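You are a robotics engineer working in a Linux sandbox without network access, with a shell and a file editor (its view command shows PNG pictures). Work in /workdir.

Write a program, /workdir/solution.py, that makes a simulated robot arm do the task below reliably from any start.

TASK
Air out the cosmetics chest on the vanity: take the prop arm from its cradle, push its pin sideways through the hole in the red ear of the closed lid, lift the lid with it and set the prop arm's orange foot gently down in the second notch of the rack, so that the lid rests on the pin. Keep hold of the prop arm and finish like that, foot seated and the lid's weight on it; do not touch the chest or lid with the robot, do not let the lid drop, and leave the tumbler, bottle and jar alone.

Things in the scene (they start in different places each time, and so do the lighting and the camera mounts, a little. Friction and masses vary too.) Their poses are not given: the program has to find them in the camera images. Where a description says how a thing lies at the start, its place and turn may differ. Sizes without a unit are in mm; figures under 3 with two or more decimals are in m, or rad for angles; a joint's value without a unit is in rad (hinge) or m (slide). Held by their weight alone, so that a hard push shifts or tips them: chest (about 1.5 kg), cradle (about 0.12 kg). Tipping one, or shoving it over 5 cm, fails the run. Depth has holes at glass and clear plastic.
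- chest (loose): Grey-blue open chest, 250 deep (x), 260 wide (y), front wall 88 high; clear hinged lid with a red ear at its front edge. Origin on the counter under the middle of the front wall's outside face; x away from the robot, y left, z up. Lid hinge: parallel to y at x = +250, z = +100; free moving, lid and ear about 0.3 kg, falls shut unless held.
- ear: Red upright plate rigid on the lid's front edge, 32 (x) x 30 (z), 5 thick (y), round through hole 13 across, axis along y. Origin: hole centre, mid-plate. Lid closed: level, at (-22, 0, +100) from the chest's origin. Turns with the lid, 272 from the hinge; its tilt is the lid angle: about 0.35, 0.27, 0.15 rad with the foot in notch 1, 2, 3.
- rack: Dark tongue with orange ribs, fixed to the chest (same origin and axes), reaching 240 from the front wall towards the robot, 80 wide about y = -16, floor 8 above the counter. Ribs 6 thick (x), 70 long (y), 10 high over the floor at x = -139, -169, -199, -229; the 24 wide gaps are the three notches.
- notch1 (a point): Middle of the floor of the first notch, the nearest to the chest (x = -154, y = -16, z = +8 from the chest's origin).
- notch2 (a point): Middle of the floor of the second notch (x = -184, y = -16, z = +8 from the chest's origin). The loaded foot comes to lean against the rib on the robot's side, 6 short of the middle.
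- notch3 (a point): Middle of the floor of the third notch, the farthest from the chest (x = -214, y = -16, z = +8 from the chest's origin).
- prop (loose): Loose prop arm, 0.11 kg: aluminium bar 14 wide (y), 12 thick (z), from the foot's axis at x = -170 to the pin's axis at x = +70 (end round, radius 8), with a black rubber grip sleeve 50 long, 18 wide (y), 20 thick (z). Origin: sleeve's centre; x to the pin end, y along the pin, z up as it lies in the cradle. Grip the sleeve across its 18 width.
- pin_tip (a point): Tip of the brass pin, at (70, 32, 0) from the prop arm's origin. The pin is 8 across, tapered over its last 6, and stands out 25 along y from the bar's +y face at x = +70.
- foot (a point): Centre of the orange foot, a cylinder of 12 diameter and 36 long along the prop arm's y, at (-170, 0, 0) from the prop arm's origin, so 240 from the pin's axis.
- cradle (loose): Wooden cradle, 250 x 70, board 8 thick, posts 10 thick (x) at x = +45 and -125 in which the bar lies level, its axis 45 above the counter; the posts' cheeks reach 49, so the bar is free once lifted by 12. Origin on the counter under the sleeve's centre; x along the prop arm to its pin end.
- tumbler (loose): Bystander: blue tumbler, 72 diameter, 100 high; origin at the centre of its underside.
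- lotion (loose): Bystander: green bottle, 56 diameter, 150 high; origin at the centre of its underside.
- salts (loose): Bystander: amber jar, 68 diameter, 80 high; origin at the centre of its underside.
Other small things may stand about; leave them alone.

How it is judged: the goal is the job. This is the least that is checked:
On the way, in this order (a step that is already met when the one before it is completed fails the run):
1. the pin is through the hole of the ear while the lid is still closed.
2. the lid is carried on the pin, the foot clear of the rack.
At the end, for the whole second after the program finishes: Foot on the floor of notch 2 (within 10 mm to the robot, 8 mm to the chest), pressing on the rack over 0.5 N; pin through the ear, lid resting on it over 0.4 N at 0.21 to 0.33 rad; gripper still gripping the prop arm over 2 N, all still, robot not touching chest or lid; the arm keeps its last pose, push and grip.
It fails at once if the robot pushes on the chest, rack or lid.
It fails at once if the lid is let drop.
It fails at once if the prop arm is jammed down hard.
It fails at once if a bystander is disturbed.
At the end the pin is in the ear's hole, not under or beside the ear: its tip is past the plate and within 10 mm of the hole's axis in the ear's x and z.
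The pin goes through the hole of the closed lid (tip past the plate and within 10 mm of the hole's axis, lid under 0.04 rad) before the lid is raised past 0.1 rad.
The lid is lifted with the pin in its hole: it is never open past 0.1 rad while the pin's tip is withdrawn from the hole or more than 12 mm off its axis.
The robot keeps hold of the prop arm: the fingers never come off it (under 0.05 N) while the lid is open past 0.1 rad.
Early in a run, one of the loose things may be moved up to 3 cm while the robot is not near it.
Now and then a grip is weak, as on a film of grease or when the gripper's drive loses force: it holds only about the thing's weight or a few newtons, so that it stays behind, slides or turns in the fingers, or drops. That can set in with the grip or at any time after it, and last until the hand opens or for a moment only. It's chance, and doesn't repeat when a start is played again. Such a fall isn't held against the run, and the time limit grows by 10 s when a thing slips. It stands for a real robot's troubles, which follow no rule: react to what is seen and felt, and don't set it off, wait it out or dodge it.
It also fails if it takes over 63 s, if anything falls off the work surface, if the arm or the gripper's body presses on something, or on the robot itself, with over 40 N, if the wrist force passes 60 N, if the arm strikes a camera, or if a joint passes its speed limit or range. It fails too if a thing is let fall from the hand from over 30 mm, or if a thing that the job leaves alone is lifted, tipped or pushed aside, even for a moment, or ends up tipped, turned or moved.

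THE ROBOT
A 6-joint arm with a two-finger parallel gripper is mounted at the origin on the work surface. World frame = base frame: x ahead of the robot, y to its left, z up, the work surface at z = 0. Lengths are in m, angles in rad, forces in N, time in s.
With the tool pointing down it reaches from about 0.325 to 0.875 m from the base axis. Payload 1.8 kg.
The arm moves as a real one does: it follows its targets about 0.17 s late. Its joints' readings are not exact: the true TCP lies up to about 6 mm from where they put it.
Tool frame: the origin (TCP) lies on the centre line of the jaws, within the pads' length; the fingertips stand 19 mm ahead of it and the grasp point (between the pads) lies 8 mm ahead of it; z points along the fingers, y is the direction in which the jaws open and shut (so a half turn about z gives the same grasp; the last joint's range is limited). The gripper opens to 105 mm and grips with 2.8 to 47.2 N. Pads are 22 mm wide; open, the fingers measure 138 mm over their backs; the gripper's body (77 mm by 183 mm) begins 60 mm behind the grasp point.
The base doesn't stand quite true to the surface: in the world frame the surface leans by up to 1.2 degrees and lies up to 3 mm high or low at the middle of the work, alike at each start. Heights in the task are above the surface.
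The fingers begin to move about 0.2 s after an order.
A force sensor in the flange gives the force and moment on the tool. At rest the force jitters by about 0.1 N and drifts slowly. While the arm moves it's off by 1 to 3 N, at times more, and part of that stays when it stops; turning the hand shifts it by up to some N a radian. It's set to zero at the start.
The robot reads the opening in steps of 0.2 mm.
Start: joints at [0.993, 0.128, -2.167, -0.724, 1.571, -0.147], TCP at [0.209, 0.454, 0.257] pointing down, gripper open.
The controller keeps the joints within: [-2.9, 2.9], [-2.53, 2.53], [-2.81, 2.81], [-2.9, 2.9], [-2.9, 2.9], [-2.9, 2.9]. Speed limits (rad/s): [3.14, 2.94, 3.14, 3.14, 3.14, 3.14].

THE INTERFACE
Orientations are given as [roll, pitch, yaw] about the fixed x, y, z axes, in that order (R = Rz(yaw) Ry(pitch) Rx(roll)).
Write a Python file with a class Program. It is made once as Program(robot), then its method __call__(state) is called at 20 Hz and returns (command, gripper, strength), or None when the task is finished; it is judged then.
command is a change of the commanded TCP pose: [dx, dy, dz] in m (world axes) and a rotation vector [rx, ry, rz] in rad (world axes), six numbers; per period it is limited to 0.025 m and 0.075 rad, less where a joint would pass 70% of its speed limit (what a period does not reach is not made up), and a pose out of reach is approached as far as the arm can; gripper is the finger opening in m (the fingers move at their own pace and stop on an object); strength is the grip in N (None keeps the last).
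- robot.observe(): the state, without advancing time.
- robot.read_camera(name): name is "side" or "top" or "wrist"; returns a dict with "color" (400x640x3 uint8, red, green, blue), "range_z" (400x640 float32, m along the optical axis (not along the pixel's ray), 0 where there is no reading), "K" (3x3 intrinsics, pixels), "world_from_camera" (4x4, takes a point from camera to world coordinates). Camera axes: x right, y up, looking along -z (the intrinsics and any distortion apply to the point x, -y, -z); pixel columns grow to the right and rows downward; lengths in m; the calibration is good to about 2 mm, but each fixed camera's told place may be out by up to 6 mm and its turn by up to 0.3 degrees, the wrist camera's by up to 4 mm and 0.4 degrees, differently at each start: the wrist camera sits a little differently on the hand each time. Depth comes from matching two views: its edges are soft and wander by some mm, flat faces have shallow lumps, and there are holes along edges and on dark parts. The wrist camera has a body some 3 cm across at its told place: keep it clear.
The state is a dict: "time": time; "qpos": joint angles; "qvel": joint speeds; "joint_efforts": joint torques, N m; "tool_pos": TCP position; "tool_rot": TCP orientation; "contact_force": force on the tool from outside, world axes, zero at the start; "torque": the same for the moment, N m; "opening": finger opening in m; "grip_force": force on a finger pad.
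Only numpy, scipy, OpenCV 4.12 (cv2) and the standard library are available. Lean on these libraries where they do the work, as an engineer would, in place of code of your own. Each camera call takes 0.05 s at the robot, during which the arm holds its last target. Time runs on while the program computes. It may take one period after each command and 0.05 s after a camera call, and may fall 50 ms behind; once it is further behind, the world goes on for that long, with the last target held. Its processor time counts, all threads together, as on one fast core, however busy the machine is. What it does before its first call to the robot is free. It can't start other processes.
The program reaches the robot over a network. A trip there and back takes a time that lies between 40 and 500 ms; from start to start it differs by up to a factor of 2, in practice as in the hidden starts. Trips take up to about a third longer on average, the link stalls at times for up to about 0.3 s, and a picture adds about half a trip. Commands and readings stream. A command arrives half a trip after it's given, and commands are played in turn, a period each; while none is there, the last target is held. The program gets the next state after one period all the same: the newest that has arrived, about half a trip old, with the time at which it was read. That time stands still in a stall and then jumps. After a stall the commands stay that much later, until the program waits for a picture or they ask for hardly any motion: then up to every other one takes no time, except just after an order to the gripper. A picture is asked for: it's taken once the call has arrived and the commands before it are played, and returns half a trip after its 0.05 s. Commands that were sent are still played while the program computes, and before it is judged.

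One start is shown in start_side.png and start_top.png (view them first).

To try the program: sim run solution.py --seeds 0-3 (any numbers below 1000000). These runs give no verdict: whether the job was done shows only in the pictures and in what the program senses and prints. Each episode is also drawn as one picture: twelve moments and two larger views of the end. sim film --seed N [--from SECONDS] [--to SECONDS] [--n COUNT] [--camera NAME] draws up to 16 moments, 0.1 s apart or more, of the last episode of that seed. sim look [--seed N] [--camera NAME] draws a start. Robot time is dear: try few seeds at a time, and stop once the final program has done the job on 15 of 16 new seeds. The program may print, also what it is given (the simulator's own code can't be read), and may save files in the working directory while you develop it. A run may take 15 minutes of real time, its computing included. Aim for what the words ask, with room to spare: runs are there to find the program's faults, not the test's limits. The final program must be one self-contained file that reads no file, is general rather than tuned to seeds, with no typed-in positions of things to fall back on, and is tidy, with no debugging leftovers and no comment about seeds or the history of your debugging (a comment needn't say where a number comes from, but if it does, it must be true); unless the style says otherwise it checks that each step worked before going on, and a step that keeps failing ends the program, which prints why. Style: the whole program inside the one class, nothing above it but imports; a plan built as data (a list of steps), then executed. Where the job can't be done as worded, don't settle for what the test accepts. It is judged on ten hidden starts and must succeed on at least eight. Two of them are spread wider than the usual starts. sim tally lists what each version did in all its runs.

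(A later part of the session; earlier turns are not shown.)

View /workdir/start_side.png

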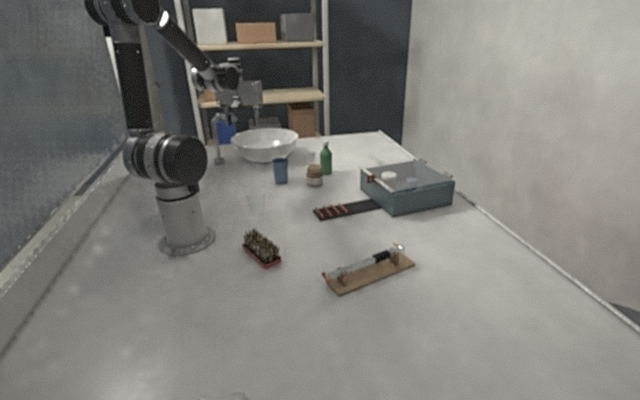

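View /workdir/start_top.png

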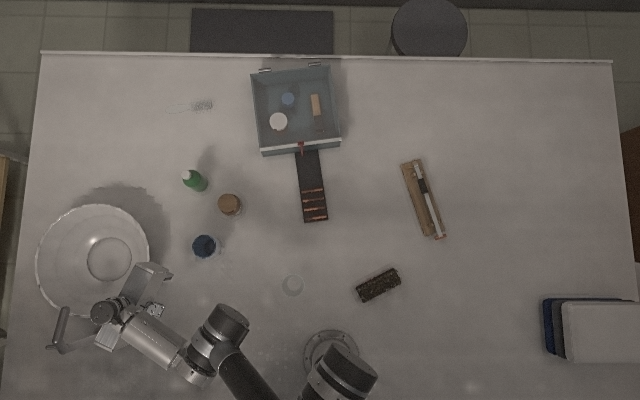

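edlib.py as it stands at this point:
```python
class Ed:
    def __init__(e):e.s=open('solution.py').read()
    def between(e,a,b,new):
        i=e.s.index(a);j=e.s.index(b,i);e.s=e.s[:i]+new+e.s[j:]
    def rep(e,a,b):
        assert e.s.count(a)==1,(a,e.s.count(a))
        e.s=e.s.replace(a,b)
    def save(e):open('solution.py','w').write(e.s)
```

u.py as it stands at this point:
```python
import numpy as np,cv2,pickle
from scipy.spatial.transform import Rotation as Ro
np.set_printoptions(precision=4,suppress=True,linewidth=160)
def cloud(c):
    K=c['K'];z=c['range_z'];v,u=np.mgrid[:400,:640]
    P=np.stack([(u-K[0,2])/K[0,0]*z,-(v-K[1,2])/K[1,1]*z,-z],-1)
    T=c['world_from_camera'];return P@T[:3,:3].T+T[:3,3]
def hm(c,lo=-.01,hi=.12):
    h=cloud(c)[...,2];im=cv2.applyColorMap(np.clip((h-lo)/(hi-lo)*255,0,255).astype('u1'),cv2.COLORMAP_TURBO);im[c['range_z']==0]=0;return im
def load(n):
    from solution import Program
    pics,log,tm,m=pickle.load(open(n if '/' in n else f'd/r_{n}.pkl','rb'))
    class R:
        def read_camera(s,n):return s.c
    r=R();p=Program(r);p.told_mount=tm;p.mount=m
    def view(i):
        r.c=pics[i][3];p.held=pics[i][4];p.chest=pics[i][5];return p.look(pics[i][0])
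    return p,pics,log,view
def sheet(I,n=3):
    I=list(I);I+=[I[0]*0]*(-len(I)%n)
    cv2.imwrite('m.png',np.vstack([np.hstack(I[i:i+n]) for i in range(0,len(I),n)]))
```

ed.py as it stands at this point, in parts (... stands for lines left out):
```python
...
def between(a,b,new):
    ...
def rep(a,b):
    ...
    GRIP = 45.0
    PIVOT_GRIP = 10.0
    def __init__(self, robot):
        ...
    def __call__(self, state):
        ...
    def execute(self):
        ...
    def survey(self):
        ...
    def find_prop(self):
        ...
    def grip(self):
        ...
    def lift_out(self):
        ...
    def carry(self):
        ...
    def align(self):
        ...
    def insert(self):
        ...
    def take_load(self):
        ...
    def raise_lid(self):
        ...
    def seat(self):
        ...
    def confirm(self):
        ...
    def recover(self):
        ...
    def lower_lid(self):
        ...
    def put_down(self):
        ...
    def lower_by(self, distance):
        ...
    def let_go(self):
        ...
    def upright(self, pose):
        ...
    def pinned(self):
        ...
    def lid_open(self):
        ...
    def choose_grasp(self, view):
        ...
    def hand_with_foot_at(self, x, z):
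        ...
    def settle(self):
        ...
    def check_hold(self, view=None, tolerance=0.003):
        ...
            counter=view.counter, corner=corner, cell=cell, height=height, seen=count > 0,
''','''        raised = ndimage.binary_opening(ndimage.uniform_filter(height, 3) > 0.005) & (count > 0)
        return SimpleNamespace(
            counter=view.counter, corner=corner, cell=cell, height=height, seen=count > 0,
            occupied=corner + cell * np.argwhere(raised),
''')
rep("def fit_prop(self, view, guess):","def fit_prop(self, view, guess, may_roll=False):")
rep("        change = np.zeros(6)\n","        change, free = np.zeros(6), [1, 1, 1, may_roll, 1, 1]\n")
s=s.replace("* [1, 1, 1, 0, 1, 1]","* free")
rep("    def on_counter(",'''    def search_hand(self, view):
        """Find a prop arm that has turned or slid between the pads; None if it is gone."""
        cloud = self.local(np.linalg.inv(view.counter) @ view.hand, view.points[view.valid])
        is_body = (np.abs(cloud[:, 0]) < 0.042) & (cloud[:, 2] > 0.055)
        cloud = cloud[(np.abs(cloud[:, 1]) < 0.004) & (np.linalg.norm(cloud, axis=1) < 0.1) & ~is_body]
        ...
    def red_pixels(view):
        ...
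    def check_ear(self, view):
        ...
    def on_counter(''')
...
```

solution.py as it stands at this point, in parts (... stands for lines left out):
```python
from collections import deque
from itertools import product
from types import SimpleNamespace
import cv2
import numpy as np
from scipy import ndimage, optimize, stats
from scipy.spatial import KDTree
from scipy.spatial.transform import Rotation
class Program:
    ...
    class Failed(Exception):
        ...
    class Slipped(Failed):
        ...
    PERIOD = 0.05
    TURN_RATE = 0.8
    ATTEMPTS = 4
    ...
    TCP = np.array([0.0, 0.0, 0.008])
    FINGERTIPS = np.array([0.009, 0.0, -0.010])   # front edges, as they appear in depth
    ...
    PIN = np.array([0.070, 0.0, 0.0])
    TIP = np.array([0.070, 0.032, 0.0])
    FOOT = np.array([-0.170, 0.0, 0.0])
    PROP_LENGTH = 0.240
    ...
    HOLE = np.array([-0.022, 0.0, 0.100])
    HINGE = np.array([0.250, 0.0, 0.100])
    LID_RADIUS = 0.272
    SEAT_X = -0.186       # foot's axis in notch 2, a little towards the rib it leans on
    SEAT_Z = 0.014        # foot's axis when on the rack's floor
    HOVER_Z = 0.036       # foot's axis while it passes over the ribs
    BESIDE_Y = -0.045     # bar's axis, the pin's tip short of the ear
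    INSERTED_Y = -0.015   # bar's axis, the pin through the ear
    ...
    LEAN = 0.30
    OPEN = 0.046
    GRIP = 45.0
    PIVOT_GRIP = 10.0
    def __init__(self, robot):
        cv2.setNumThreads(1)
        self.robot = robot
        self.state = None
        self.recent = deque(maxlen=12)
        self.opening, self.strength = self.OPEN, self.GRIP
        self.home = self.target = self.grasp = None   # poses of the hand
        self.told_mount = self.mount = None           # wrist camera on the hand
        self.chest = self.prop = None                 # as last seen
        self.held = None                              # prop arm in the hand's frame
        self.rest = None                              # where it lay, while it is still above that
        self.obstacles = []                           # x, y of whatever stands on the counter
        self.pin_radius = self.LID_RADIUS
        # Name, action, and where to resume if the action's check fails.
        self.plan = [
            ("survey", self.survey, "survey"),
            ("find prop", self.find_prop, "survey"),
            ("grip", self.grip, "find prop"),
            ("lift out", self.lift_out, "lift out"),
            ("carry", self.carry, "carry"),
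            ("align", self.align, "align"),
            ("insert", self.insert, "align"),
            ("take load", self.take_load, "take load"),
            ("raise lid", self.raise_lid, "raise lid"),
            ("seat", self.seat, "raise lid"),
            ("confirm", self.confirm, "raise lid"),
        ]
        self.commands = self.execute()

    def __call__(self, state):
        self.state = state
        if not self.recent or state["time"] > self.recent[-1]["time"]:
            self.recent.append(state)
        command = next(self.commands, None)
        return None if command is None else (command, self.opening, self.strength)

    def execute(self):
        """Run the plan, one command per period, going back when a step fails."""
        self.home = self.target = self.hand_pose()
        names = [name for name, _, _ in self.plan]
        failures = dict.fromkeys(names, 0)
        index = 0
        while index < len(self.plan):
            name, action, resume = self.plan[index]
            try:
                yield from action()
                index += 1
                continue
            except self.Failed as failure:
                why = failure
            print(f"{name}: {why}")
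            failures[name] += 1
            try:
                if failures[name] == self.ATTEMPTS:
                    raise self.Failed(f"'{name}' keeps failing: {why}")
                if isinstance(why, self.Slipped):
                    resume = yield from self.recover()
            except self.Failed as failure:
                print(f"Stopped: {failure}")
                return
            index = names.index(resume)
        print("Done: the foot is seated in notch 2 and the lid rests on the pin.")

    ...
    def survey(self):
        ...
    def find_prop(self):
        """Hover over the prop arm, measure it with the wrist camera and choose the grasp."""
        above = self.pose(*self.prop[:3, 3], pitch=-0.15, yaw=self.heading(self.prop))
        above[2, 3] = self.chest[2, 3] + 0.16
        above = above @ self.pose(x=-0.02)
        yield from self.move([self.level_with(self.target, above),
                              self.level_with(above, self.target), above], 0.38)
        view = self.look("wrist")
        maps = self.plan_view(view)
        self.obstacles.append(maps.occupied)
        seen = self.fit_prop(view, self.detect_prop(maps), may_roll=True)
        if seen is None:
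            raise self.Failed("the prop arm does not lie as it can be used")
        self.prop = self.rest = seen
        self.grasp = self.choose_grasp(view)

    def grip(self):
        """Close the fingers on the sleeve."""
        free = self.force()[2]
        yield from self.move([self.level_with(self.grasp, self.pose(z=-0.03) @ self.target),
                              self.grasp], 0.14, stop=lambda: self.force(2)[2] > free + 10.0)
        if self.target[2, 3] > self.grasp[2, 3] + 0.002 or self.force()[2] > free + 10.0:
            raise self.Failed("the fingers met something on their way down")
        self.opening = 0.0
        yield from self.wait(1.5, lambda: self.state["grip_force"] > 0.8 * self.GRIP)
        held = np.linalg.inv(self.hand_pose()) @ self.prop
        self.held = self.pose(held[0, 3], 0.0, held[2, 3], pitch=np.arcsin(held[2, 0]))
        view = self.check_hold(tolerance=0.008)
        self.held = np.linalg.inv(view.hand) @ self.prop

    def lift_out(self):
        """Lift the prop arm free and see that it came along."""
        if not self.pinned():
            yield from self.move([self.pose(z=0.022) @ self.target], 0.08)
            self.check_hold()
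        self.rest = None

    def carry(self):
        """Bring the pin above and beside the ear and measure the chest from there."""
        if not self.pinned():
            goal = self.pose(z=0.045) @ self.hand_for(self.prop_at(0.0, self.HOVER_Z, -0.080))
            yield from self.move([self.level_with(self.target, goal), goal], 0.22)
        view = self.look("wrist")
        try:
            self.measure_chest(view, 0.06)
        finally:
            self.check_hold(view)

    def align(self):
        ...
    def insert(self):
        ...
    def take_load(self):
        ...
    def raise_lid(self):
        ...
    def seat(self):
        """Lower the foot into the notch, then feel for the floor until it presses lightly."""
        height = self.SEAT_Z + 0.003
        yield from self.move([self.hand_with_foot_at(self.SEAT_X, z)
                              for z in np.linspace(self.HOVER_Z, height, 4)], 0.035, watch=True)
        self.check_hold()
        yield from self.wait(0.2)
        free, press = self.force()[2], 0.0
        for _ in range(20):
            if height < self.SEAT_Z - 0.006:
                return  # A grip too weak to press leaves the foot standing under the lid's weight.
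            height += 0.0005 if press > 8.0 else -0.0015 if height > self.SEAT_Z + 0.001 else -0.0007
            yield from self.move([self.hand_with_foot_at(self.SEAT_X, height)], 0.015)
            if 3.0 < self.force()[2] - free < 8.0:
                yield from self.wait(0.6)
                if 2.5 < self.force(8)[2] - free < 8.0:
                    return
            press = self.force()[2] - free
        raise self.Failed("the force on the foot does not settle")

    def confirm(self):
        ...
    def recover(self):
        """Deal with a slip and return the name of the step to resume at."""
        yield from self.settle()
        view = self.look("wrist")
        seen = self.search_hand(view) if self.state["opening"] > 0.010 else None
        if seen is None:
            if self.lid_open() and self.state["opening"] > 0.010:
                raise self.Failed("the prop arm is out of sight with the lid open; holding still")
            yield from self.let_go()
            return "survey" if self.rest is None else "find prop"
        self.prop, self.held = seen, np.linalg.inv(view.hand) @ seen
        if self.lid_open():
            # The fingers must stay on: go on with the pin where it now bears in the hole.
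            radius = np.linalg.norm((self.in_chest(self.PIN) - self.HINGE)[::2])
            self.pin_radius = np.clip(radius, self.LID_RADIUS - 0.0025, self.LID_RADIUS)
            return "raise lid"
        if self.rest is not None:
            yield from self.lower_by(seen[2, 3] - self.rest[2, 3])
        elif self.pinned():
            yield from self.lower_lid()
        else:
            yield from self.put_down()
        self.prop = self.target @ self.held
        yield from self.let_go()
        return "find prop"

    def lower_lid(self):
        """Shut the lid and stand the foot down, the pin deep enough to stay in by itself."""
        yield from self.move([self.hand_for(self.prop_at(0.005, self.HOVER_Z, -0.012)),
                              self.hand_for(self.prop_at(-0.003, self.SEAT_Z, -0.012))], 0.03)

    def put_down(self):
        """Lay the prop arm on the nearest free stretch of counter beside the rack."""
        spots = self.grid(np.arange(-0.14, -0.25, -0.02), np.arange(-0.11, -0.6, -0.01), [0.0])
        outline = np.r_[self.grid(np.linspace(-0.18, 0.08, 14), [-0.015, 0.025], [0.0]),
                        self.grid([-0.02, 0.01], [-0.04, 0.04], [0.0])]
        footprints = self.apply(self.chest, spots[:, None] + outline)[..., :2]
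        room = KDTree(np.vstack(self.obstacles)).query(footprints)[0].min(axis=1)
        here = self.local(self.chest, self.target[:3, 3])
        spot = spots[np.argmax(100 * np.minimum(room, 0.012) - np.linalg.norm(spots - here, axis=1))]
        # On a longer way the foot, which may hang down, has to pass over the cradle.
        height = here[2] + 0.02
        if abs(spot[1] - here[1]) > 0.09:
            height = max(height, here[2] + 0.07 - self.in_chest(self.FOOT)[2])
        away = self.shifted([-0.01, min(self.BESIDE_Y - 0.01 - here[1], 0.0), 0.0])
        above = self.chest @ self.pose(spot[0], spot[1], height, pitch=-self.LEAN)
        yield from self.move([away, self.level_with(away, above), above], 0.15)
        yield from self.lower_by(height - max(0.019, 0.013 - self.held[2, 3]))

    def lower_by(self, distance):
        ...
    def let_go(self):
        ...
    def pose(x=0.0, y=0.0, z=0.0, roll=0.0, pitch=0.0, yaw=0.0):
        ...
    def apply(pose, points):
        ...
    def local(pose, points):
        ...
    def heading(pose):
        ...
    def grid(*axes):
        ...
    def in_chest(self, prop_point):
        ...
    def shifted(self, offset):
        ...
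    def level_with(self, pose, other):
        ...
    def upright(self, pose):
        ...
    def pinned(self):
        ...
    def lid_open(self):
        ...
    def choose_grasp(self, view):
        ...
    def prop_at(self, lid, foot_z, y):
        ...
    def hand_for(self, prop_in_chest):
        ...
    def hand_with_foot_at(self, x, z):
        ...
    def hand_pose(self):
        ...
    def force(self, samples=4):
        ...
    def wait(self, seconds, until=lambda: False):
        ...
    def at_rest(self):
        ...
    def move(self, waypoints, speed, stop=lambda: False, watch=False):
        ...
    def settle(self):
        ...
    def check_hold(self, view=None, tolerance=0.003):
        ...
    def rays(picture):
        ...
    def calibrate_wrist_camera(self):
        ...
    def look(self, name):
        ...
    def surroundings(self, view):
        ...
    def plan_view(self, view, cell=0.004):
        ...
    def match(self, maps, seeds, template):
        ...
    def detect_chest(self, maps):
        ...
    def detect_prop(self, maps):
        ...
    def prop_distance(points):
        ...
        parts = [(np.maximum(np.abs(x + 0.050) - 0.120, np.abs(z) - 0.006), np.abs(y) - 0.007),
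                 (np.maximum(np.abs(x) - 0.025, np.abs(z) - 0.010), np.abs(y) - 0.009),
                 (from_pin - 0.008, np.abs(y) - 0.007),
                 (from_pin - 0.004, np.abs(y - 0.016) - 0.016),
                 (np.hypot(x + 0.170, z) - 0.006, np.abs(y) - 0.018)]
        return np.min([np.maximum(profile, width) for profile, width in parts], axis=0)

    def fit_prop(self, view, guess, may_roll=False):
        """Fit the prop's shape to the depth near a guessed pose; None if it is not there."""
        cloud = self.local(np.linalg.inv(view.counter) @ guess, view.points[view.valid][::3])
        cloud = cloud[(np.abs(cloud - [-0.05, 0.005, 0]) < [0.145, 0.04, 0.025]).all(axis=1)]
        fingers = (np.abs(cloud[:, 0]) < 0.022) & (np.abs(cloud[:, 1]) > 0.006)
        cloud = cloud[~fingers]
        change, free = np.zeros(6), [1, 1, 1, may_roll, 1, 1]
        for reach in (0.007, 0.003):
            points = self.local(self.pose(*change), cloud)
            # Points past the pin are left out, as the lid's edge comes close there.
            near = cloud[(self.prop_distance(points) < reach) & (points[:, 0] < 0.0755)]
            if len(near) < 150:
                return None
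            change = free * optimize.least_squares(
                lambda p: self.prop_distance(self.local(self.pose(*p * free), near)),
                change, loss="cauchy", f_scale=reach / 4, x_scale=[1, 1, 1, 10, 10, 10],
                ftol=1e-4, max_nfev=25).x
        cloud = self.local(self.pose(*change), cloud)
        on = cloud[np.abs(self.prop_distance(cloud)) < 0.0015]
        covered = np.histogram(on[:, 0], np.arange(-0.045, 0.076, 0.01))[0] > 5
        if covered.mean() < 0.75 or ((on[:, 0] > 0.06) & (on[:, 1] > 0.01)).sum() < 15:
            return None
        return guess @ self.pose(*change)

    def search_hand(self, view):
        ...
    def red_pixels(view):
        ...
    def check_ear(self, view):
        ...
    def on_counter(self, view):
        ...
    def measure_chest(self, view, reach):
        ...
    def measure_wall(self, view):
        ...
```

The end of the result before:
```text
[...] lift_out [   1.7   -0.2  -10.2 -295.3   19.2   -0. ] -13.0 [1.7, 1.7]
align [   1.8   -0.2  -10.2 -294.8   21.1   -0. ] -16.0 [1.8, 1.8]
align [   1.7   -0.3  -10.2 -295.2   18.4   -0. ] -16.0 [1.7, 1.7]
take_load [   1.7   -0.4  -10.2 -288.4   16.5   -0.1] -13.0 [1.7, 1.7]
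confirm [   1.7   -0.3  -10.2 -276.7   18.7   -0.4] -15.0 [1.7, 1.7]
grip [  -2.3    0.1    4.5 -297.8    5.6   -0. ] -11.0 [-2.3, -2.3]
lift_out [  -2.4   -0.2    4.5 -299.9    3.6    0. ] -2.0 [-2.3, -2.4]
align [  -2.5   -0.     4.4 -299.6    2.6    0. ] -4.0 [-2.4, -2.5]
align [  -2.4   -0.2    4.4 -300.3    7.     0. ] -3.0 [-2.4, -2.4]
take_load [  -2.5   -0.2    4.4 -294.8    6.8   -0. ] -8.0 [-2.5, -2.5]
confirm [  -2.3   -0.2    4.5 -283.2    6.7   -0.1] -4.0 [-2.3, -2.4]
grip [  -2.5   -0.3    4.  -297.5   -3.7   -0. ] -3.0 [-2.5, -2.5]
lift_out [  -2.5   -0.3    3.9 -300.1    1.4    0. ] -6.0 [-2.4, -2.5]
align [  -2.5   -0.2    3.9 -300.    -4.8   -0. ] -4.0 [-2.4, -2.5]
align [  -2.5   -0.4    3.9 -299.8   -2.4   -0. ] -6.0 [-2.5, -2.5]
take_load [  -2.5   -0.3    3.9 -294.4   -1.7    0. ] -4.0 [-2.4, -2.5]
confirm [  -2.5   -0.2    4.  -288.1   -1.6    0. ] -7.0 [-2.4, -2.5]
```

```bash
cd /workdir; python3 - <<'E'
from edlib import *
e=Ed()
e.rep(", may_roll=True","");e.rep(", may_roll=False","")
e.rep("change, free = np.zeros(6), [1, 1, 1, may_roll, 1, 1]","change = np.zeros(6)")
e.rep("free * optimize","optimize");e.rep("*p * free","*p")
e.save()
E
cat > inj.sh <<'E'
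# name seed step delay kind duration
cat solution.py harness.py > dev_$1.py
cat >> dev_$1.py <<F
def inject(s,r):
    t=s.state['time']
    if not hasattr(s,'ti') and s.cur=='$3' and t>s.t0+$4:s.ti=t;s.p('INJECT')
    if hasattr(s,'ti') and t<s.ti+$6:
        if r[1]>.02:s.ti=-1e3
        elif '$5'=='weak':return r[0],r[1],2.8
        else:return r[0],.0205,r[2]
    return r
Program.inject=inject
F
sim run dev_$1.py --seeds $2 > o_$1.txt 2>&1
echo "=== $*"; head -3 o_$1.txt | grep -v printed; sed -n '/INJECT/,$p' o_$1.txt | grep -vE 'align    chest|carry    chest|(insert|align) held \[' | cut -c1-150
E
sh inj.sh a 12 carry 0.8 weak 99; sh inj.sh b 13 carry 1.4 drop 0.5; sh inj.sh c 14 take_load 0.0 weak 99;  sh inj.sh d 15 raise_lid 0.6 weak 99
```

```text
=== a 12 carry 0.8 weak 99
seed 12: ran (37.33 s, 0.44 s of it while the program computed)
  peaks (forces smoothed over 0.04 s; joint_speed as a share of its limit): {'wrist_N': 3.53, 'joint_speed': 0.3}
    7.81 carry INJECT
    9.52 carry held None F [0.7 1.4 0.2] g 2.8 18.3
    carry: the prop arm is not where it was in the hand
    9.88 carry held [ -2.4  -0.3   2.2  -1.1 830.5  15.7] F [0.8 1.2 0.5] g 2.8 18.1
    17.02 find_prop match [ 532.3   -6.9 -218.2 1000. ] 0.01
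    17.02 find_prop held [  42.9   -4.2 -147.1    0.8  154.8  -79.2] F [0.2 1.7 0.7] g 0.0 46.0
    19.40 grip held [  2.1  -0.2  -9.3 -17.2 295.4  10.7] F [0.2 2.3 1.2] g 44.9 17.5
    20.37 lift_out held [  2.1  -0.1  -9.3 -19.9 299.7  13.8] F [ 0.7  2.  -0.8] g 44.9 17.5
    22.27 carry held [  2.1  -0.2  -9.2 -15.6 298.4  10.3] F [ 0.2  1.9 -0.9] g 44.9 17.5
    26.16 insert    chest [ 684.2  104.7   -9.9   12.7  -20.1 -113. ] tip [ 0.2 16.9  0.5]
    27.18 take_load held [  2.1  -0.4  -9.3 -19.9 289.7  12.9] F [-0.2  2.4 -3.3] g 44.9 17.5
    27.58 raise_lid held [  2.1  -0.3  -9.3 -14.7 290.1  12.7] F [-0.1  2.4 -3.5] g 44.9 17.5
    27.95 raise_lid held [  2.1  -0.1  -9.3 -21.6 289.7  13.3] F [-0.2  1.5 -3.6] g 44.9 17.5
    28.46 raise_lid held [  2.1  -0.1  -9.3 -16.9 289.3  13. ] F [ 0.4  1.8 -3.2] g 44.9 17.5
    29.32 raise_lid held [  2.   -0.2  -9.3 -18.3 288.5  14.4] F [ 0.7  1.9 -3.5] g 44.9 17.5
    29.32 raise_lid    wall [684.7 104.6  -9.7] foot [-186.9  -14.8   37.7] R 272.5
    29.74 seat held [  2.   -0.3  -9.3 -18.1 292.   10.6] F [ 0.1  2.  -3.4] g 44.9 17.5
    30.61 seat held [  2.1  -0.3  -9.3 -19.8 293.3  14.3] F [-0.4  1.9 -3.2] g 44.9 17.5
    35.80 confirm held [  2.   -0.2  -9.3 -22.  279.   11.8] F [1.2 1.8 0.1] g 44.9 17.5
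    35.80 confirm    wall [684.8 104.6  -9.7] foot [-187.3  -14.5   13.3] R 271.3
    Done: the foot is seated in notch 2 and the lid rests on the pin.
    saved d/r_43389.pkl
seed 12 drawn, picture: /workdir/pics/film_15_12.png
1 run
=== b 13 carry 1.4 drop 0.5
seed 13: ran (38.59 s, 0.35 s of it while the program computed)
  peaks (forces smoothed over 0.04 s; joint_speed as a share of its limit): {'wrist_N': 6.62, 'joint_speed': 0.35}
    8.63 carry INJECT
    9.73 carry held None F [2.8 2.8 0.5] g 0.0 0.4
    carry: the prop arm is not where it was in the hand
    14.46 survey match [ 562.  -156.  -261.8  987.5] 0.02
    17.83 find_prop match [ 557.6 -161.6 -261.8 1000. ] 0.01
    17.83 find_prop held [  37.1   -3.6 -148.9   -8.4  158.1   17.2] F [3.9 2.8 0.2] g 0.0 46.0
    20.07 grip held [ 12.   -0.2  -6.9   0.4 296.8   1.6] F [4.1 3.  0.5] g 45.0 17.5
    21.04 lift_out held [ 11.9  -0.2  -6.9   2.  299.5   1.4] F [ 4.5  2.7 -1.4] g 45.0 17.3
    23.37 carry held [ 12.   -0.3  -6.9  -7.  299.   -0.7] F [ 2.9  2.9 -1.5] g 45.0 17.3
    27.40 insert    chest [660.8 -39.4  -9.9   7.9 -15.  -83. ] tip [-0.2 16.4 -1.3]
    28.22 take_load held [ 11.9  -0.3  -7.   -4.  289.7  -2.2] F [ 1.8  2.5 -3.1] g 45.0 17.3
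    28.64 raise_lid held [ 11.9  -0.2  -7.1  -6.4 290.    1.2] F [ 1.2  2.3 -3.1] g 45.0 17.3
    29.06 raise_lid held [ 11.9  -0.2  -7.   -2.4 291.2   1.5] F [ 1.   2.3 -3.3] g 45.0 17.3
    29.47 raise_lid held [ 11.9  -0.2  -7.1  -0.3 288.3   3. ] F [ 1.2  3.2 -4. ] g 45.0 17.3
    30.38 raise_lid held [ 11.9  -0.3  -7.   -5.1 292.4   2.7] F [ 0.2  3.1 -3.7] g 45.0 17.3
    30.38 raise_lid    wall [660.7 -39.4  -9.9] foot [-185.9  -14.7   37.9] R 272.1
    30.80 seat held [ 12.   -0.3  -7.   -2.4 291.8   1.4] F [ 0.1  2.8 -3.4] g 45.0 17.3
    31.57 seat held [ 12.   -0.3  -7.   -5.3 293.    1.5] F [-0.1  2.7 -3.6] g 45.0 17.3
    37.08 confirm held [ 11.9  -0.3  -7.2  -3.7 277.1   4.1] F [5.1 2.4 4. ] g 45.0 17.3
    37.08 confirm    wall [660.7 -39.4  -9.9] foot [-187.8  -15.2   13.3] R 270.9
    Done: the foot is seated in notch 2 and the lid rests on the pin.
    saved d/r_43323.pkl
seed 13 drawn, picture: /workdir/pics/film_16_13.png
1 run
=== c 14 take_load 0.0 weak 99
seed 14: ran (52.0 s, 0.84 s of it while the program computed)
  peaks (forces smoothed over 0.04 s; joint_speed as a share of its limit): {'wrist_N': 4.56, 'joint_speed': 0.4}
    13.96 take_load INJECT
    14.60 take_load held [ -2.8  -0.5   3.4  -1.9 206.    0.7] F [-3.4  0.1 -3.2] g 2.8 17.9
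    take load: the prop arm moved in the fingers
    14.97 take_load held [ -2.7  -0.5   3.4  -2.9 205.9   2. ] F [-3.5 -0.1 -3.1] g 2.8 17.9
    19.64 find_prop match [ 580.7   43.2  130.9 1000. ] 0.01
    19.64 find_prop held None F [-0.5  0.6 -0.1] g 0.0 46.0
    find prop: the prop arm does not lie as it can be used
    22.32 survey match [582.   48.  174.5 993.1] 0.03
    25.28 find_prop match [580.   45.3 130.9 997.6] 0.01
    25.28 find_prop held [  34.8   -0.3 -137.8 -129.2   53.6  -20.6] F [-0.3  0.6 -0.1] g 0.0 46.0
    27.52 grip held [  10.9    1.5   -5.2 -192.6    1.1   13. ] F [-0.   0.8 -0.3] g 45.0 19.5
    28.73 lift_out held None F [-0.2  0.5 -1.4] g 45.0 19.5
    lift out: the prop arm is not where it was in the hand
    29.09 lift_out held None F [-0.1  0.4 -1.4] g 45.0 19.3
    29.09 lift_out held None F [-0.1  0.4 -1.4] g 45.0 19.3
    29.09 lift_out held None F [-0.1  0.4 -1.4] g 45.0 19.3
    32.08 find_prop match [581.2  48.7 130.9 996.8] 0.01
    32.08 find_prop held [  42.7   -0.3 -136.4 -169.9   54.4  -12.7] F [-0.3  0.5 -0.2] g 0.0 46.0
    34.78 grip held [  11.3    1.3   -5.  -193.8  -48.9    4.4] F [0.2 0.9 0.1] g 45.0 19.5
    35.70 lift_out held None F [-0.4  0.6 -1.1] g 45.0 19.5
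    lift out: the prop arm is not where it was in the hand
    36.07 lift_out held None F [-0.3  0.6 -1.5] g 45.0 19.5
    36.07 lift_out held None F [-0.3  0.6 -1.5] g 45.0 19.5
    36.07 lift_out held None F [-0.3  0.6 -1.5] g 45.0 19.5
    39.03 find_prop match [ 579.9   47.3  130.9 1000. ] 0.01
    39.03 find_prop held None F [-0.4  0.2 -0.3] g 0.0 46.0
    find prop: the prop arm does not lie as it can be used
    41.70 survey match [578.   56.  130.9 981.4] 0.02
    44.66 find_prop match [580.   46.  130.9 984.4] 0.01
    44.66 find_prop held None F [-0.2  0.6 -0. ] g 0.0 46.0
    find prop: the prop arm does not lie as it can be used
    47.48 survey match [582.   52.  130.9 988.6] 0.02
    50.44 find_prop match [579.3  46.1 130.9 996.7] 0.02
    50.44 find_prop held None F [-0.2  0.6  0. ] g 0.0 46.0
    find prop: the prop arm does not lie as it can be used
    Stopped: 'find prop' keeps failing: the prop arm does not lie as it can be used
    saved d/r_43372.pkl
seed 14 drawn, picture: /workdir/pics/film_17_14.png
1 run
=== d 15 raise_lid 0.6 weak 99
seed 15: ran (28.94 s, 0.22 s of it while the program computed)
  peaks (forces smoothed over 0.04 s; joint_speed as a share of its limit): {'wrist_N': 3.71, 'joint_speed': 0.34}
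    16.60 raise_lid INJECT
    16.85 raise_lid held [ -1.5  -0.3   4.9  -5.7 261.6  -0.8] F [-0.2 -2.6 -2.7] g 2.8 17.9
    17.29 raise_lid held [ -1.5  -0.    4.9  -6.5 260.4  -1.3] F [ 0.2 -2.2 -2.4] g 2.8 17.9
    17.73 raise_lid held [ -1.5  -0.4   4.9  -8.2 262.7   3.1] F [-0.  -2.1 -2.1] g 2.8 17.9
    18.35 raise_lid held [ -1.5  -0.1   4.9  -8.  263.2   3.1] F [ 0.  -2.3 -1.5] g 2.8 17.9
    18.35 raise_lid    wall [646.   82.   -9.2] foot [-190.1  -14.5   40.3] R 270.3
    18.78 seat held [ -5.5  -0.2   0.9 -11.  277.3   3. ] F [ 0.2 -2.  -1.6] g 2.8 17.9
    seat: the prop arm moved in the fingers
    19.17 seat held [ -5.7  -0.3   0.9  -3.8 280.7  -1.8] F [ 0.6 -2.4 -1.9] g 2.8 17.9
    20.19 raise_lid held [ -5.8  -0.1   0.8  -7.7 264.4  -1.6] F [-0.1 -2.6 -1.4] g 2.8 17.9
    20.19 raise_lid    wall [645.9  82.   -9.3] foot [-187.7  -14.2   38.8] R 270.9
    20.62 seat held [ -5.8  -0.3   0.8 -11.2 265.5   1.2] F [-0.1 -2.7 -1.4] g 2.8 17.9
    21.41 seat held [ -6.   -0.2   0.6  -5.9 281.4  -3.8] F [ 1.3 -1.9 -1.3] g 2.8 17.9
    27.39 confirm held [ -6.2   0.    0.7  -1.  246.6  -3. ] F [-0.2 -2.2  3.4] g 2.8 17.9
    27.39 confirm    wall [646.1  81.9  -9.3] foot [-189.8  -13.9   13.9] R 269.9
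    Done: the foot is seated in notch 2 and the lid rests on the pin.
    saved d/r_43396.pkl
seed 15 drawn, picture: /workdir/pics/film_18_15.png
1 run
```

```bash
cd /workdir; python3 -c "
from u import *
p,pics,log,view=load('43372')
print([(i,round(x[1],1),x[2]) for i,x in enumerate(pics)])
I=[x[3]['color'][...,::-1] for x in pics if x[0]=='wrist' and x[1]>14.7]
sheet([I[i] for i in (0,1,2,3,4,6)])"
```

View /workdir/m.png

```text
[(0, 0.0, 'survey'), (1, 0.1, 'survey'), (2, 3.8, 'find_prop'), (3, 5.9, 'grip'), (4, 6.9, 'lift_out'), (5, 9.6, 'carry'), (6, 11.3, 'align'), (7, 12.0, 'align'), (8, 12.4, 'insert'), (9, 12.8, 'insert'), (10, 13.8, 'insert'), (11, 14.6, 'take_load'), (12, 15.0, 'take_load'), (13, 19.6, 'find_prop'), (14, 22.3, 'survey'), (15, 25.3, 'find_prop'), (16, 27.5, 'grip'), (17, 28.7, 'lift_out'), (18, 29.1, 'lift_out'), (19, 32.1, 'find_prop'), (20, 34.8, 'grip'), (21, 35.7, 'lift_out'), (22, 36.1, 'lift_out'), (23, 39.0, 'find_prop'), (24, 41.7, 'survey'), (25, 44.7, 'find_prop'), (26, 47.5, 'survey'), (27, 50.4, 'find_prop')]
```

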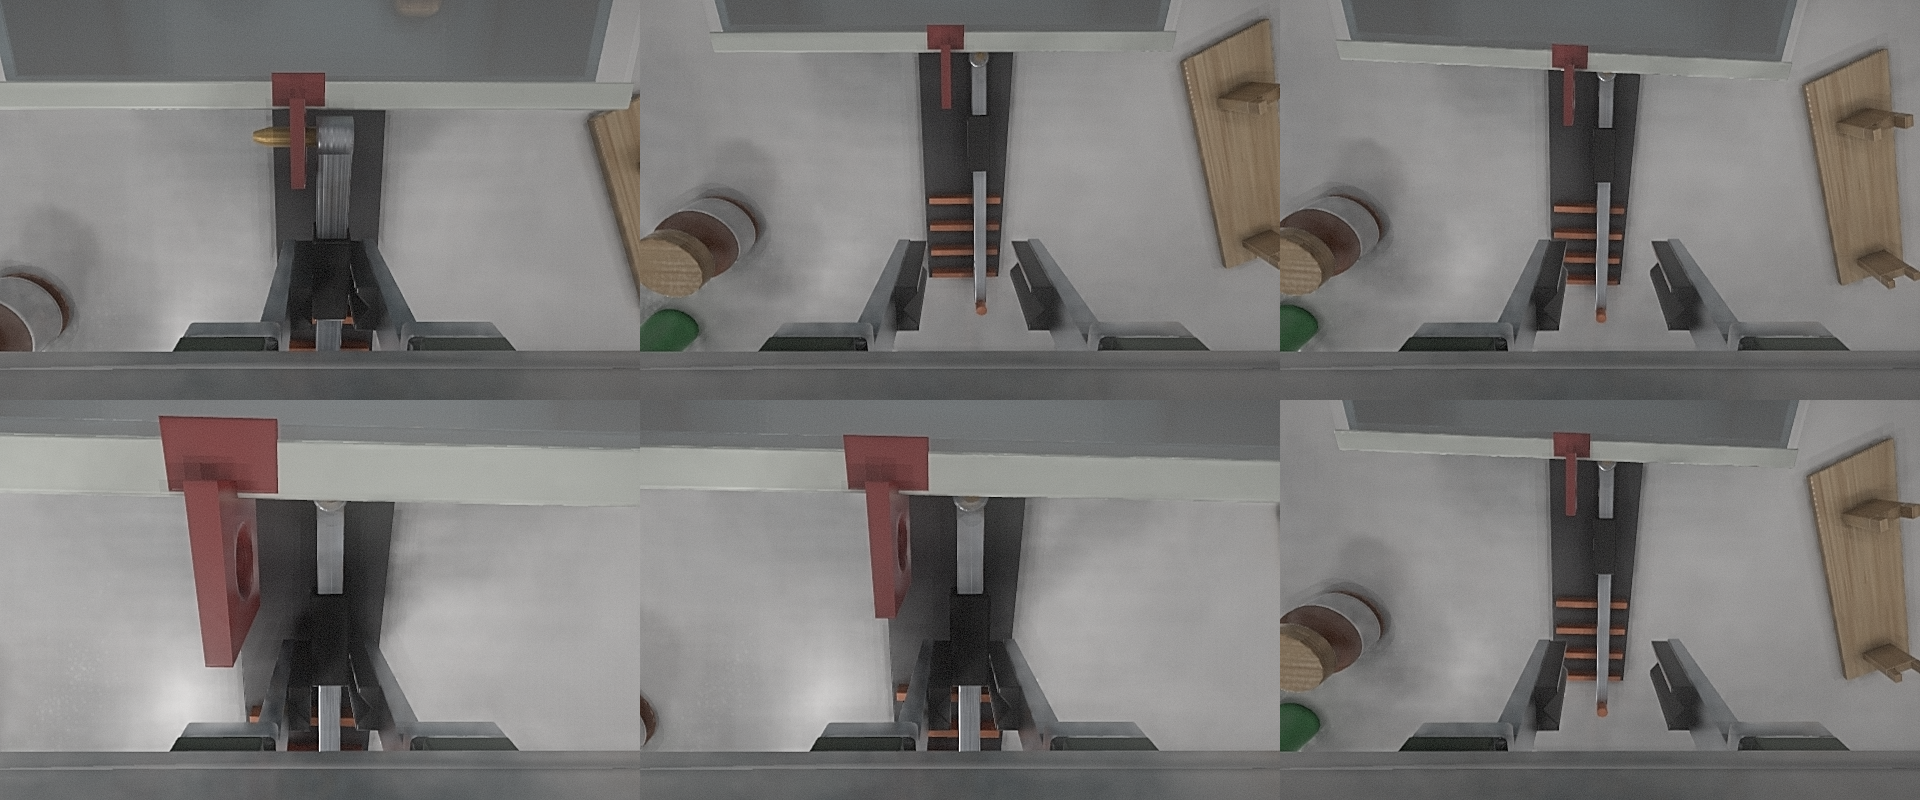

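```bash
cd /workdir; python3 - <<'E'
from edlib import *
e=Ed()
e.rep('''        # Name, action, and where to resume if the action's check fails.
''','''        # Name, action, and where to resume if the action's check fails.
        # An action may return the name of a later step to skip to.
''')
e.rep('''                yield from action()
                index += 1
''','''                skip_to = yield from action()
                index = names.index(skip_to) if skip_to else index + 1
''')
e.rep("above[2, 3] = self.chest[2, 3] + 0.16","above[2, 3] = max(self.chest[2, 3] + 0.16, self.prop[2, 3] + 0.11)")
e.between("        self.held = np.linalg.inv(view.hand) @ self.prop\n\n    def lift_out",'        view = self.look("wrist")\n        try:','''        self.held = np.linalg.inv(view.hand) @ self.prop
        if self.pinned():
            self.rest = None
            return self.step_with_lid_open() if self.lid_open() else "align"

    def lift_out(self):
        """Lift the prop arm free and see that it came along."""
        yield from self.move([self.pose(z=0.022) @ self.target], 0.08)
        self.check_hold()
        self.rest = None

    def carry(self):
        """Bring the pin above and beside the ear and measure the chest from there."""
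        goal = self.pose(z=0.045) @ self.hand_for(self.prop_at(0.0, self.HOVER_Z, -0.080))
        x, y, z = self.in_chest(self.PIN)
        under_lid = x > -0.055 and abs(y) < 0.14 and z < self.HOLE[2]
        start = self.shifted([-0.055 - x if under_lid else 0.0, 0.0, 0.0])
        yield from self.move([start, self.level_with(start, goal), goal], 0.10 if under_lid else 0.22)
''')
e.between('''            return "raise lid"
        if self.rest''','''        self.prop = self.target @ self.held''','''            return self.step_with_lid_open()
        if self.rest is not None:
            yield from self.lower_by(seen[2, 3] - self.rest[2, 3])
        else:
            yield from self.withdraw()
            yield from self.put_down()
''')
e.between("    def lower_lid","    def put_down",'''    def step_with_lid_open(self):
        return "seat" if abs(self.in_chest(self.FOOT)[0] - self.SEAT_X) < 0.006 else "raise lid"

    def withdraw(self):
        """If the pin is at the ear, lower the lid shut and draw the pin out."""
        _, y, z = self.in_chest(self.PIN)
        if y > self.BESIDE_Y + 0.005:
            yield from self.move([self.shifted([0.0, 0.0, min(self.HOLE[2] - z, 0.0)])], 0.03)
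            yield from self.move([self.shifted([0.0, self.BESIDE_Y - y, 0.0])], 0.04)

''')
e.rep('''        height = self.SEAT_Z + 0.003
''','''        height = self.SEAT_Z + 0.003
        start = max(self.in_chest(self.FOOT)[2], height)
''')
e.rep("np.linspace(self.HOVER_Z, height, 4)","np.linspace(start, height, 4)")
e.between("        cloud = self.local(np.linalg.inv(view.counter) @ guess","        change = np.zeros(6)",'''        cloud = self.local(np.linalg.inv(view.counter) @ guess, view.points[view.valid][::3])
        around = (np.abs(cloud - [-0.05, 0.005, 0]) < [0.145, 0.04, 0.025]).all(axis=1)
        fingers = (np.abs(cloud[:, 0]) < 0.022) & (np.abs(cloud[:, 1]) > 0.006)
        cloud, color = cloud[around & ~fingers], view.color[view.valid][::3][around & ~fingers]
''')
e.between("        on = cloud[np.abs","            return None\n        return guess",'''        on = np.abs(self.prop_distance(cloud)) < 0.0015
        covered = np.histogram(cloud[on, 0], np.arange(-0.045, 0.076, 0.01))[0] > 5
        brass = on & (cloud[:, 0] > 0.06) & (cloud[:, 1] > 0.01) & (color[:, 0] > 1.25 * color[:, 2])
        if covered.mean() < 0.75 or brass.sum() < 12:
''')
e.save()
E
sh inj.sh c 14 take_load 0.0 weak 99;  sh inj.sh d 16 raise_lid 1.0 drop 0.15; sh inj.sh e 17 carry 0.45 drop 0.5;  sh inj.sh f 18 align 1.5 drop 0.5
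```

```text
=== c 14 take_load 0.0 weak 99
seed 14: ran (43.05 s, 0.42 s of it while the program computed)
  peaks (forces smoothed over 0.04 s; joint_speed as a share of its limit): {'wrist_N': 4.41, 'joint_speed': 0.35}
    14.03 take_load INJECT
    14.68 take_load held [ -2.6  -0.5   3.3  -5.9 201.6   3.9] F [-3.6 -0.2 -3.3] g 2.8 17.9
    take load: the prop arm moved in the fingers
    15.05 take_load held [ -2.5  -0.5   3.3 -12.  201.4   2. ] F [-3.5 -0.  -3. ] g 2.8 17.9
    23.32 find_prop match [529.6 -50.1 130.9 980.1] 0.01
    23.32 find_prop held [  39.    -5.7 -148.1    4.   161.1   -2.7] F [-0.3  0.6  0.1] g 0.0 46.0
    25.71 grip held [  1.9  -0.2  -9.7 -19.9 295.4   4.2] F [-0.6  0.5  0.2] g 45.0 17.5
    26.68 lift_out held [  1.9  -0.4  -9.7 -16.1 300.1   4.6] F [-0.2  0.6 -1.2] g 45.0 17.3
    28.59 carry held [  1.8  -0.4  -9.7  -9.6 299.6   4.1] F [-0.3  0.6 -1.2] g 45.0 17.3
    32.52 insert    chest [656.   84.2  -7.6  17.  -15.  132.9] tip [ 0.4 16.5 -0.1]
    33.33 take_load held [  1.8  -0.4  -9.8 -16.6 291.9   3.7] F [-1.1  0.3 -3.1] g 45.0 17.3
    33.75 raise_lid held [  1.8  -0.3  -9.8 -13.3 290.9   3. ] F [-1.3  0.4 -3.3] g 45.0 17.3
    34.17 raise_lid held [  1.9  -0.2  -9.7 -23.1 292.    6.2] F [-1.   0.6 -3.1] g 45.0 17.3
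    34.58 raise_lid held [  1.8  -0.4  -9.8 -22.7 291.3  10.6] F [-0.7  0.5 -2.8] g 45.0 17.3
    35.40 raise_lid held [  1.8  -0.4  -9.7 -18.  292.4   9.9] F [-0.1  0.9 -3.2] g 45.0 17.3
    35.40 raise_lid    wall [655.2  84.   -7.3] foot [-185.1  -15.7   37.2] R 271.4
    35.81 seat held [  1.8  -0.3  -9.8 -17.1 291.7   3.7] F [-0.1  0.6 -2.6] g 45.0 17.3
    36.63 seat held [  1.8  -0.3  -9.7 -22.1 292.8   3.5] F [-0.5  0.6 -2.6] g 45.0 17.3
    41.55 confirm held [  1.6  -0.3  -9.8 -17.1 283.4   5.9] F [1.7 0.8 0.5] g 45.0 17.3
    41.55 confirm    wall [655.1  84.   -7.4] foot [-186.4  -15.4   12.9] R 271.3
    Done: the foot is seated in notch 2 and the lid rests on the pin.
    saved d/r_43372.pkl
seed 14 drawn, picture: /workdir/pics/film_19_14.png
1 run
=== d 16 raise_lid 1.0 drop 0.15
seed 16: ran (26.47 s, 0.33 s of it while the program computed)
  peaks (forces smoothed over 0.04 s; joint_speed as a share of its limit): {'wrist_N': 9.21, 'joint_speed': 0.32}
    16.41 raise_lid INJECT
    16.66 raise_lid held [  -5.8   -3.1    8.6 -302.5  281.1   57.7] F [-3.9  2.  -3.4] g 45.0 17.5
    raise lid: the prop arm moved in the fingers
    17.24 raise_lid held [-14.8  -0.3 -21.2   1.  263.    4.2] F [-6.2  4.7  2.3] g 45.0 16.1
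    17.75 raise_lid held [-14.8  -0.3 -21.2  -3.8 265.5   1.2] F [-5.8  5.6  5. ] g 45.0 16.1
    18.20 raise_lid held [-14.5  -0.4 -22.    2.2 306.5  13. ] F [-5.4  2.2 -3.4] g 45.0 16.1
    19.49 raise_lid held [-14.5  -0.4 -21.7  -9.  292.6  13.3] F [-4.1  2.7 -3. ] g 45.0 16.1
    19.49 raise_lid    wall [681.3 -13.1 -11. ] foot [-180.4  -16.3   33.1] R 270.2
    raise lid: the foot is not over notch 2
    20.23 raise_lid held [-14.7  -0.3 -21.6  -7.3 281.2   6.9] F [-3.1  2.2 -3.1] g 45.0 16.1
    20.23 raise_lid    wall [681.2 -13.1 -11. ] foot [-182.   -15.    33.7] R 270.3
    20.69 seat held [-14.7  -0.4 -21.5  -0.2 280.3   5.7] F [-3.2  1.9 -2.9] g 45.0 16.1
    21.49 seat held [-14.8  -0.3 -21.5  -6.6 277.8  10. ] F [-4.4  1.6 -3.2] g 45.0 16.1
    24.94 confirm held [-15.1  -0.4 -21.1  -5.9 254.1   8.6] F [-3.1  1.6 -0.8] g 45.0 16.1
    24.94 confirm    wall [681.4 -13.2 -11. ] foot [-187.5  -15.2   13.9] R 269.6
    Done: the foot is seated in notch 2 and the lid rests on the pin.
    saved d/r_43352.pkl
seed 16 drawn, picture: /workdir/pics/film_20_16.png
1 run
=== e 17 carry 0.45 drop 0.5
seed 17: ran (41.04 s, 0.33 s of it while the program computed)
  peaks (forces smoothed over 0.04 s; joint_speed as a share of its limit): {'wrist_N': 1.83, 'joint_speed': 0.35}
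    7.71 carry INJECT
    9.92 carry held None F [ 2.5 -1.   0. ] g 0.0 0.4
    carry: the prop arm is not where it was in the hand
    14.55 survey match [ 474.  -276.   130.9  996. ] 0.02
    18.22 find_prop match [ 477.6 -280.   130.9 1000. ] 0.01
    18.22 find_prop held None F [ 2.1 -0.4 -0. ] g 0.0 46.0
    find prop: the prop arm does not lie as it can be used
    21.73 survey match [ 474.  -280.   130.9 1000. ] 0.02
    25.39 find_prop match [ 477.1 -284.    87.3 1000. ] 0.01
    25.39 find_prop held None F [ 2.2 -0.3  0.2] g 0.0 46.0
    find prop: the prop arm does not lie as it can be used
    28.82 survey match [ 474.  -280.   130.9  980.9] 0.02
    32.44 find_prop match [ 477.4 -283.9   87.3 1000. ] 0.01
    32.44 find_prop held None F [ 2.3 -0.3  0.1] g 0.0 46.0
    find prop: the prop arm does not lie as it can be used
    35.86 survey match [ 474.  -280.   130.9  996.3] 0.02
    39.48 find_prop match [ 476.8 -284.    87.3 1000. ] 0.01
    39.48 find_prop held None F [ 2.5 -0.2  0.2] g 0.0 46.0
    find prop: the prop arm does not lie as it can be used
    Stopped: 'find prop' keeps failing: the prop arm does not lie as it can be used
    saved d/r_43352.pkl
seed 17 drawn, picture: /workdir/pics/film_21_17.png
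1 run
=== f 18 align 1.5 drop 0.5
seed 18: stopped at 73.84 s: the program stopped with an error, or used up its computing time (73.84 s, 0.53 s of it while the program computed)
  peaks (forces smoothed over 0.04 s; joint_speed as a share of its limit): {'wrist_N': 16.77, 'joint_speed': 0.31}
    19.21 align INJECT
    align: the prop arm moved in the fingers
    19.85 align held None F [2.9 1.5 0.2] g 0.0 20.5
    19.85 align held None F [2.9 1.5 0.2] g 0.0 20.5
    19.85 align held None F [2.9 1.5 0.2] g 0.0 20.5
    24.45 survey match [546.  104.    0.  998.8] 0.03
    27.51 find_prop match [542.7 102.2 -43.6 995.7] 0.01
    27.51 find_prop held [  39.    -2.2 -137.3  494.   174.5  -14.9] F [2.1 1.7 0.1] g 0.0 46.0
    30.05 grip held [ 10.8   0.1  -4.8 426.   99.1  -1.3] F [2.6 0.9 0.1] g 45.0 22.5
    31.35 lift_out held [ 10.8  -0.3  -5.  -29.3 114.5 -10.5] F [ 2.1  1.5 -0.8] g 44.9 17.5
    34.22 carry held [ 10.8  -0.5  -4.9 -25.9 113.5  -8.8] F [ 3.4  0.4 -1.8] g 44.9 17.5
    39.44 insert    chest [ 633.4  142.8   -7.     7.6  -18.9 -145.5] tip [ 0.4 11.8 -1.9]
    insert: the pin did not go through the hole
    45.71 insert    chest [ 633.5  142.8   -7.4    7.6  -18.9 -145.5] tip [ 0.4 12.1 -1.1]
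    46.55 take_load held [ 10.7  -0.4  -5.  -29.3 110.1  -8.3] F [ 2.4  0.5 -3.3] g 44.9 17.5
    47.02 raise_lid held [ 10.8  -0.5  -5.  -21.3 111.1  -9.9] F [ 2.9  0.5 -3.4] g 44.9 17.5
    47.47 raise_lid held [ 10.8  -0.4  -4.9 -29.6 116.5  -7.4] F [ 0.4  0.  -3.2] g 44.9 17.5
    47.91 raise_lid held [ 10.8  -0.1  -4.9 -30.6 120.5  -0.1] F [ 0.8  0.9 -2.4] g 44.9 17.5
    49.00 raise_lid held [ 11.    0.1  -4.8 -35.6 124.5  -0.9] F [ 1.4  0.6 -1.5] g 44.9 17.5
    49.00 raise_lid    wall [634.8 142.6  -7.9] foot [-184.4  -16.6   34.6] R 275.3
    49.45 seat held [ 10.8   0.   -4.8 -28.5 124.6  -0.2] F [ 1.   0.7 -1.4] g 44.9 17.5
    50.29 seat held [ 11.    0.1  -5.  -34.9 108.8   2.3] F [2.6 0.5 3. ] g 44.9 17.5
    52.08 confirm held [ 10.9   0.2  -5.  -30.9 103.5   8.7] F [-1.2  1.6 12.9] g 45.0 17.5
    52.08 confirm    wall [637.1 142.3  -8.1] foot [-186.4  -16.3   17.3] R 274.4
    confirm: the foot is not on the floor of notch 2
    52.52 raise_lid held [ 10.8  -0.   -4.9 -29.5 107.6   1.3] F [-1.5  1.5 13.3] g 45.0 17.5
    53.48 raise_lid held [ 10.9   0.1  -4.8 -31.3 123.6  -0.5] F [ 2.   2.1 -1.5] g 44.9 17.5
    53.48 raise_lid    wall [639.2 142.   -8.1] foot [-185.2  -16.3   33.9] R 275.5
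    53.94 seat held [ 11.   -0.2  -4.8 -29.5 123.2  -4.3] F [ 1.6  1.7 -1.8] g 44.9 17.5
    55.68 seat held [ 10.9  -0.1  -4.9 -35.  113.1   6. ] F [-0.8  2.7  6.8] g 45.0 17.5
    59.34 confirm held [ 10.9   0.1  -4.9 -28.  109.1   7.8] F [-1.4  4.4 10.8] g 45.1 17.5
    59.34 confirm    wall [642.9 141.4  -8.2] foot [-185.6  -19.1   17.4] R 275.2
    confirm: the foot is not on the floor of notch 2
    59.79 raise_lid held [ 11.    0.1  -4.9 -31.1 113.1   7.5] F [-1.8  2.9 10.7] g 45.1 17.5
    60.63 raise_lid held [ 10.9   0.   -4.9 -32.1 120.3   1.9] F [ 2.6  0.6 -2.1] g 44.9 17.5
    60.63 raise_lid    wall [644.9 141.1  -8.2] foot [-185.5  -16.3   34.5] R 275.3
    61.08 seat held [ 11.    0.   -4.8 -33.  125.6   2.2] F [ 1.5  1.7 -1.8] g 44.9 17.5
    62.82 seat held [ 11.    0.1  -4.9 -35.2 112.6   7.7] F [-0.8  2.8  6.8] g 45.0 17.5
    66.36 confirm held [ 10.9   0.   -4.9 -27.5 109.    7.9] F [-1.4  4.8 10.7] g 45.1 17.5
    66.36 confirm    wall [648.4 140.6  -8.3] foot [-185.4  -19.1   17.5] R 274.9
    confirm: the foot is not on the floor of notch 2
    67.08 raise_lid held [ 10.9   0.1  -4.9 -29.1 111.6   3. ] F [-1.9  3.4 10.9] g 45.1 17.5
    67.83 raise_lid held [ 10.9   0.   -4.9 -33.9 117.7  -3.2] F [ 3.4  0.  -2.2] g 44.9 17.5
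    67.83 raise_lid    wall [650.6 140.3  -8.3] foot [-185.7  -15.2   34.5] R 275.5
    68.28 seat held [ 11.    0.   -4.8 -32.5 125.4   0.7] F [ 2.1  1.4 -1.8] g 44.9 17.5
    70.02 seat held [ 10.8  -0.2  -4.9 -25.5 112.7   4.5] F [-1.   2.5  6.6] g 45.0 17.5
    73.67 confirm held [ 10.9  -0.1  -4.9 -26.3 108.9   9.9] F [-1.6  4.4 10. ] g 45.1 17.5
    73.67 confirm    wall [654.  139.8  -8.4] foot [-185.6  -19.4   17.6] R 274.9
    confirm: the foot is not on the floor of notch 2
    Stopped: 'confirm' keeps failing: the foot is not on the floor of notch 2
    saved d/r_43371.pkl
seed 18 drawn, picture: /workdir/pics/film_22_18.png
1 run
```

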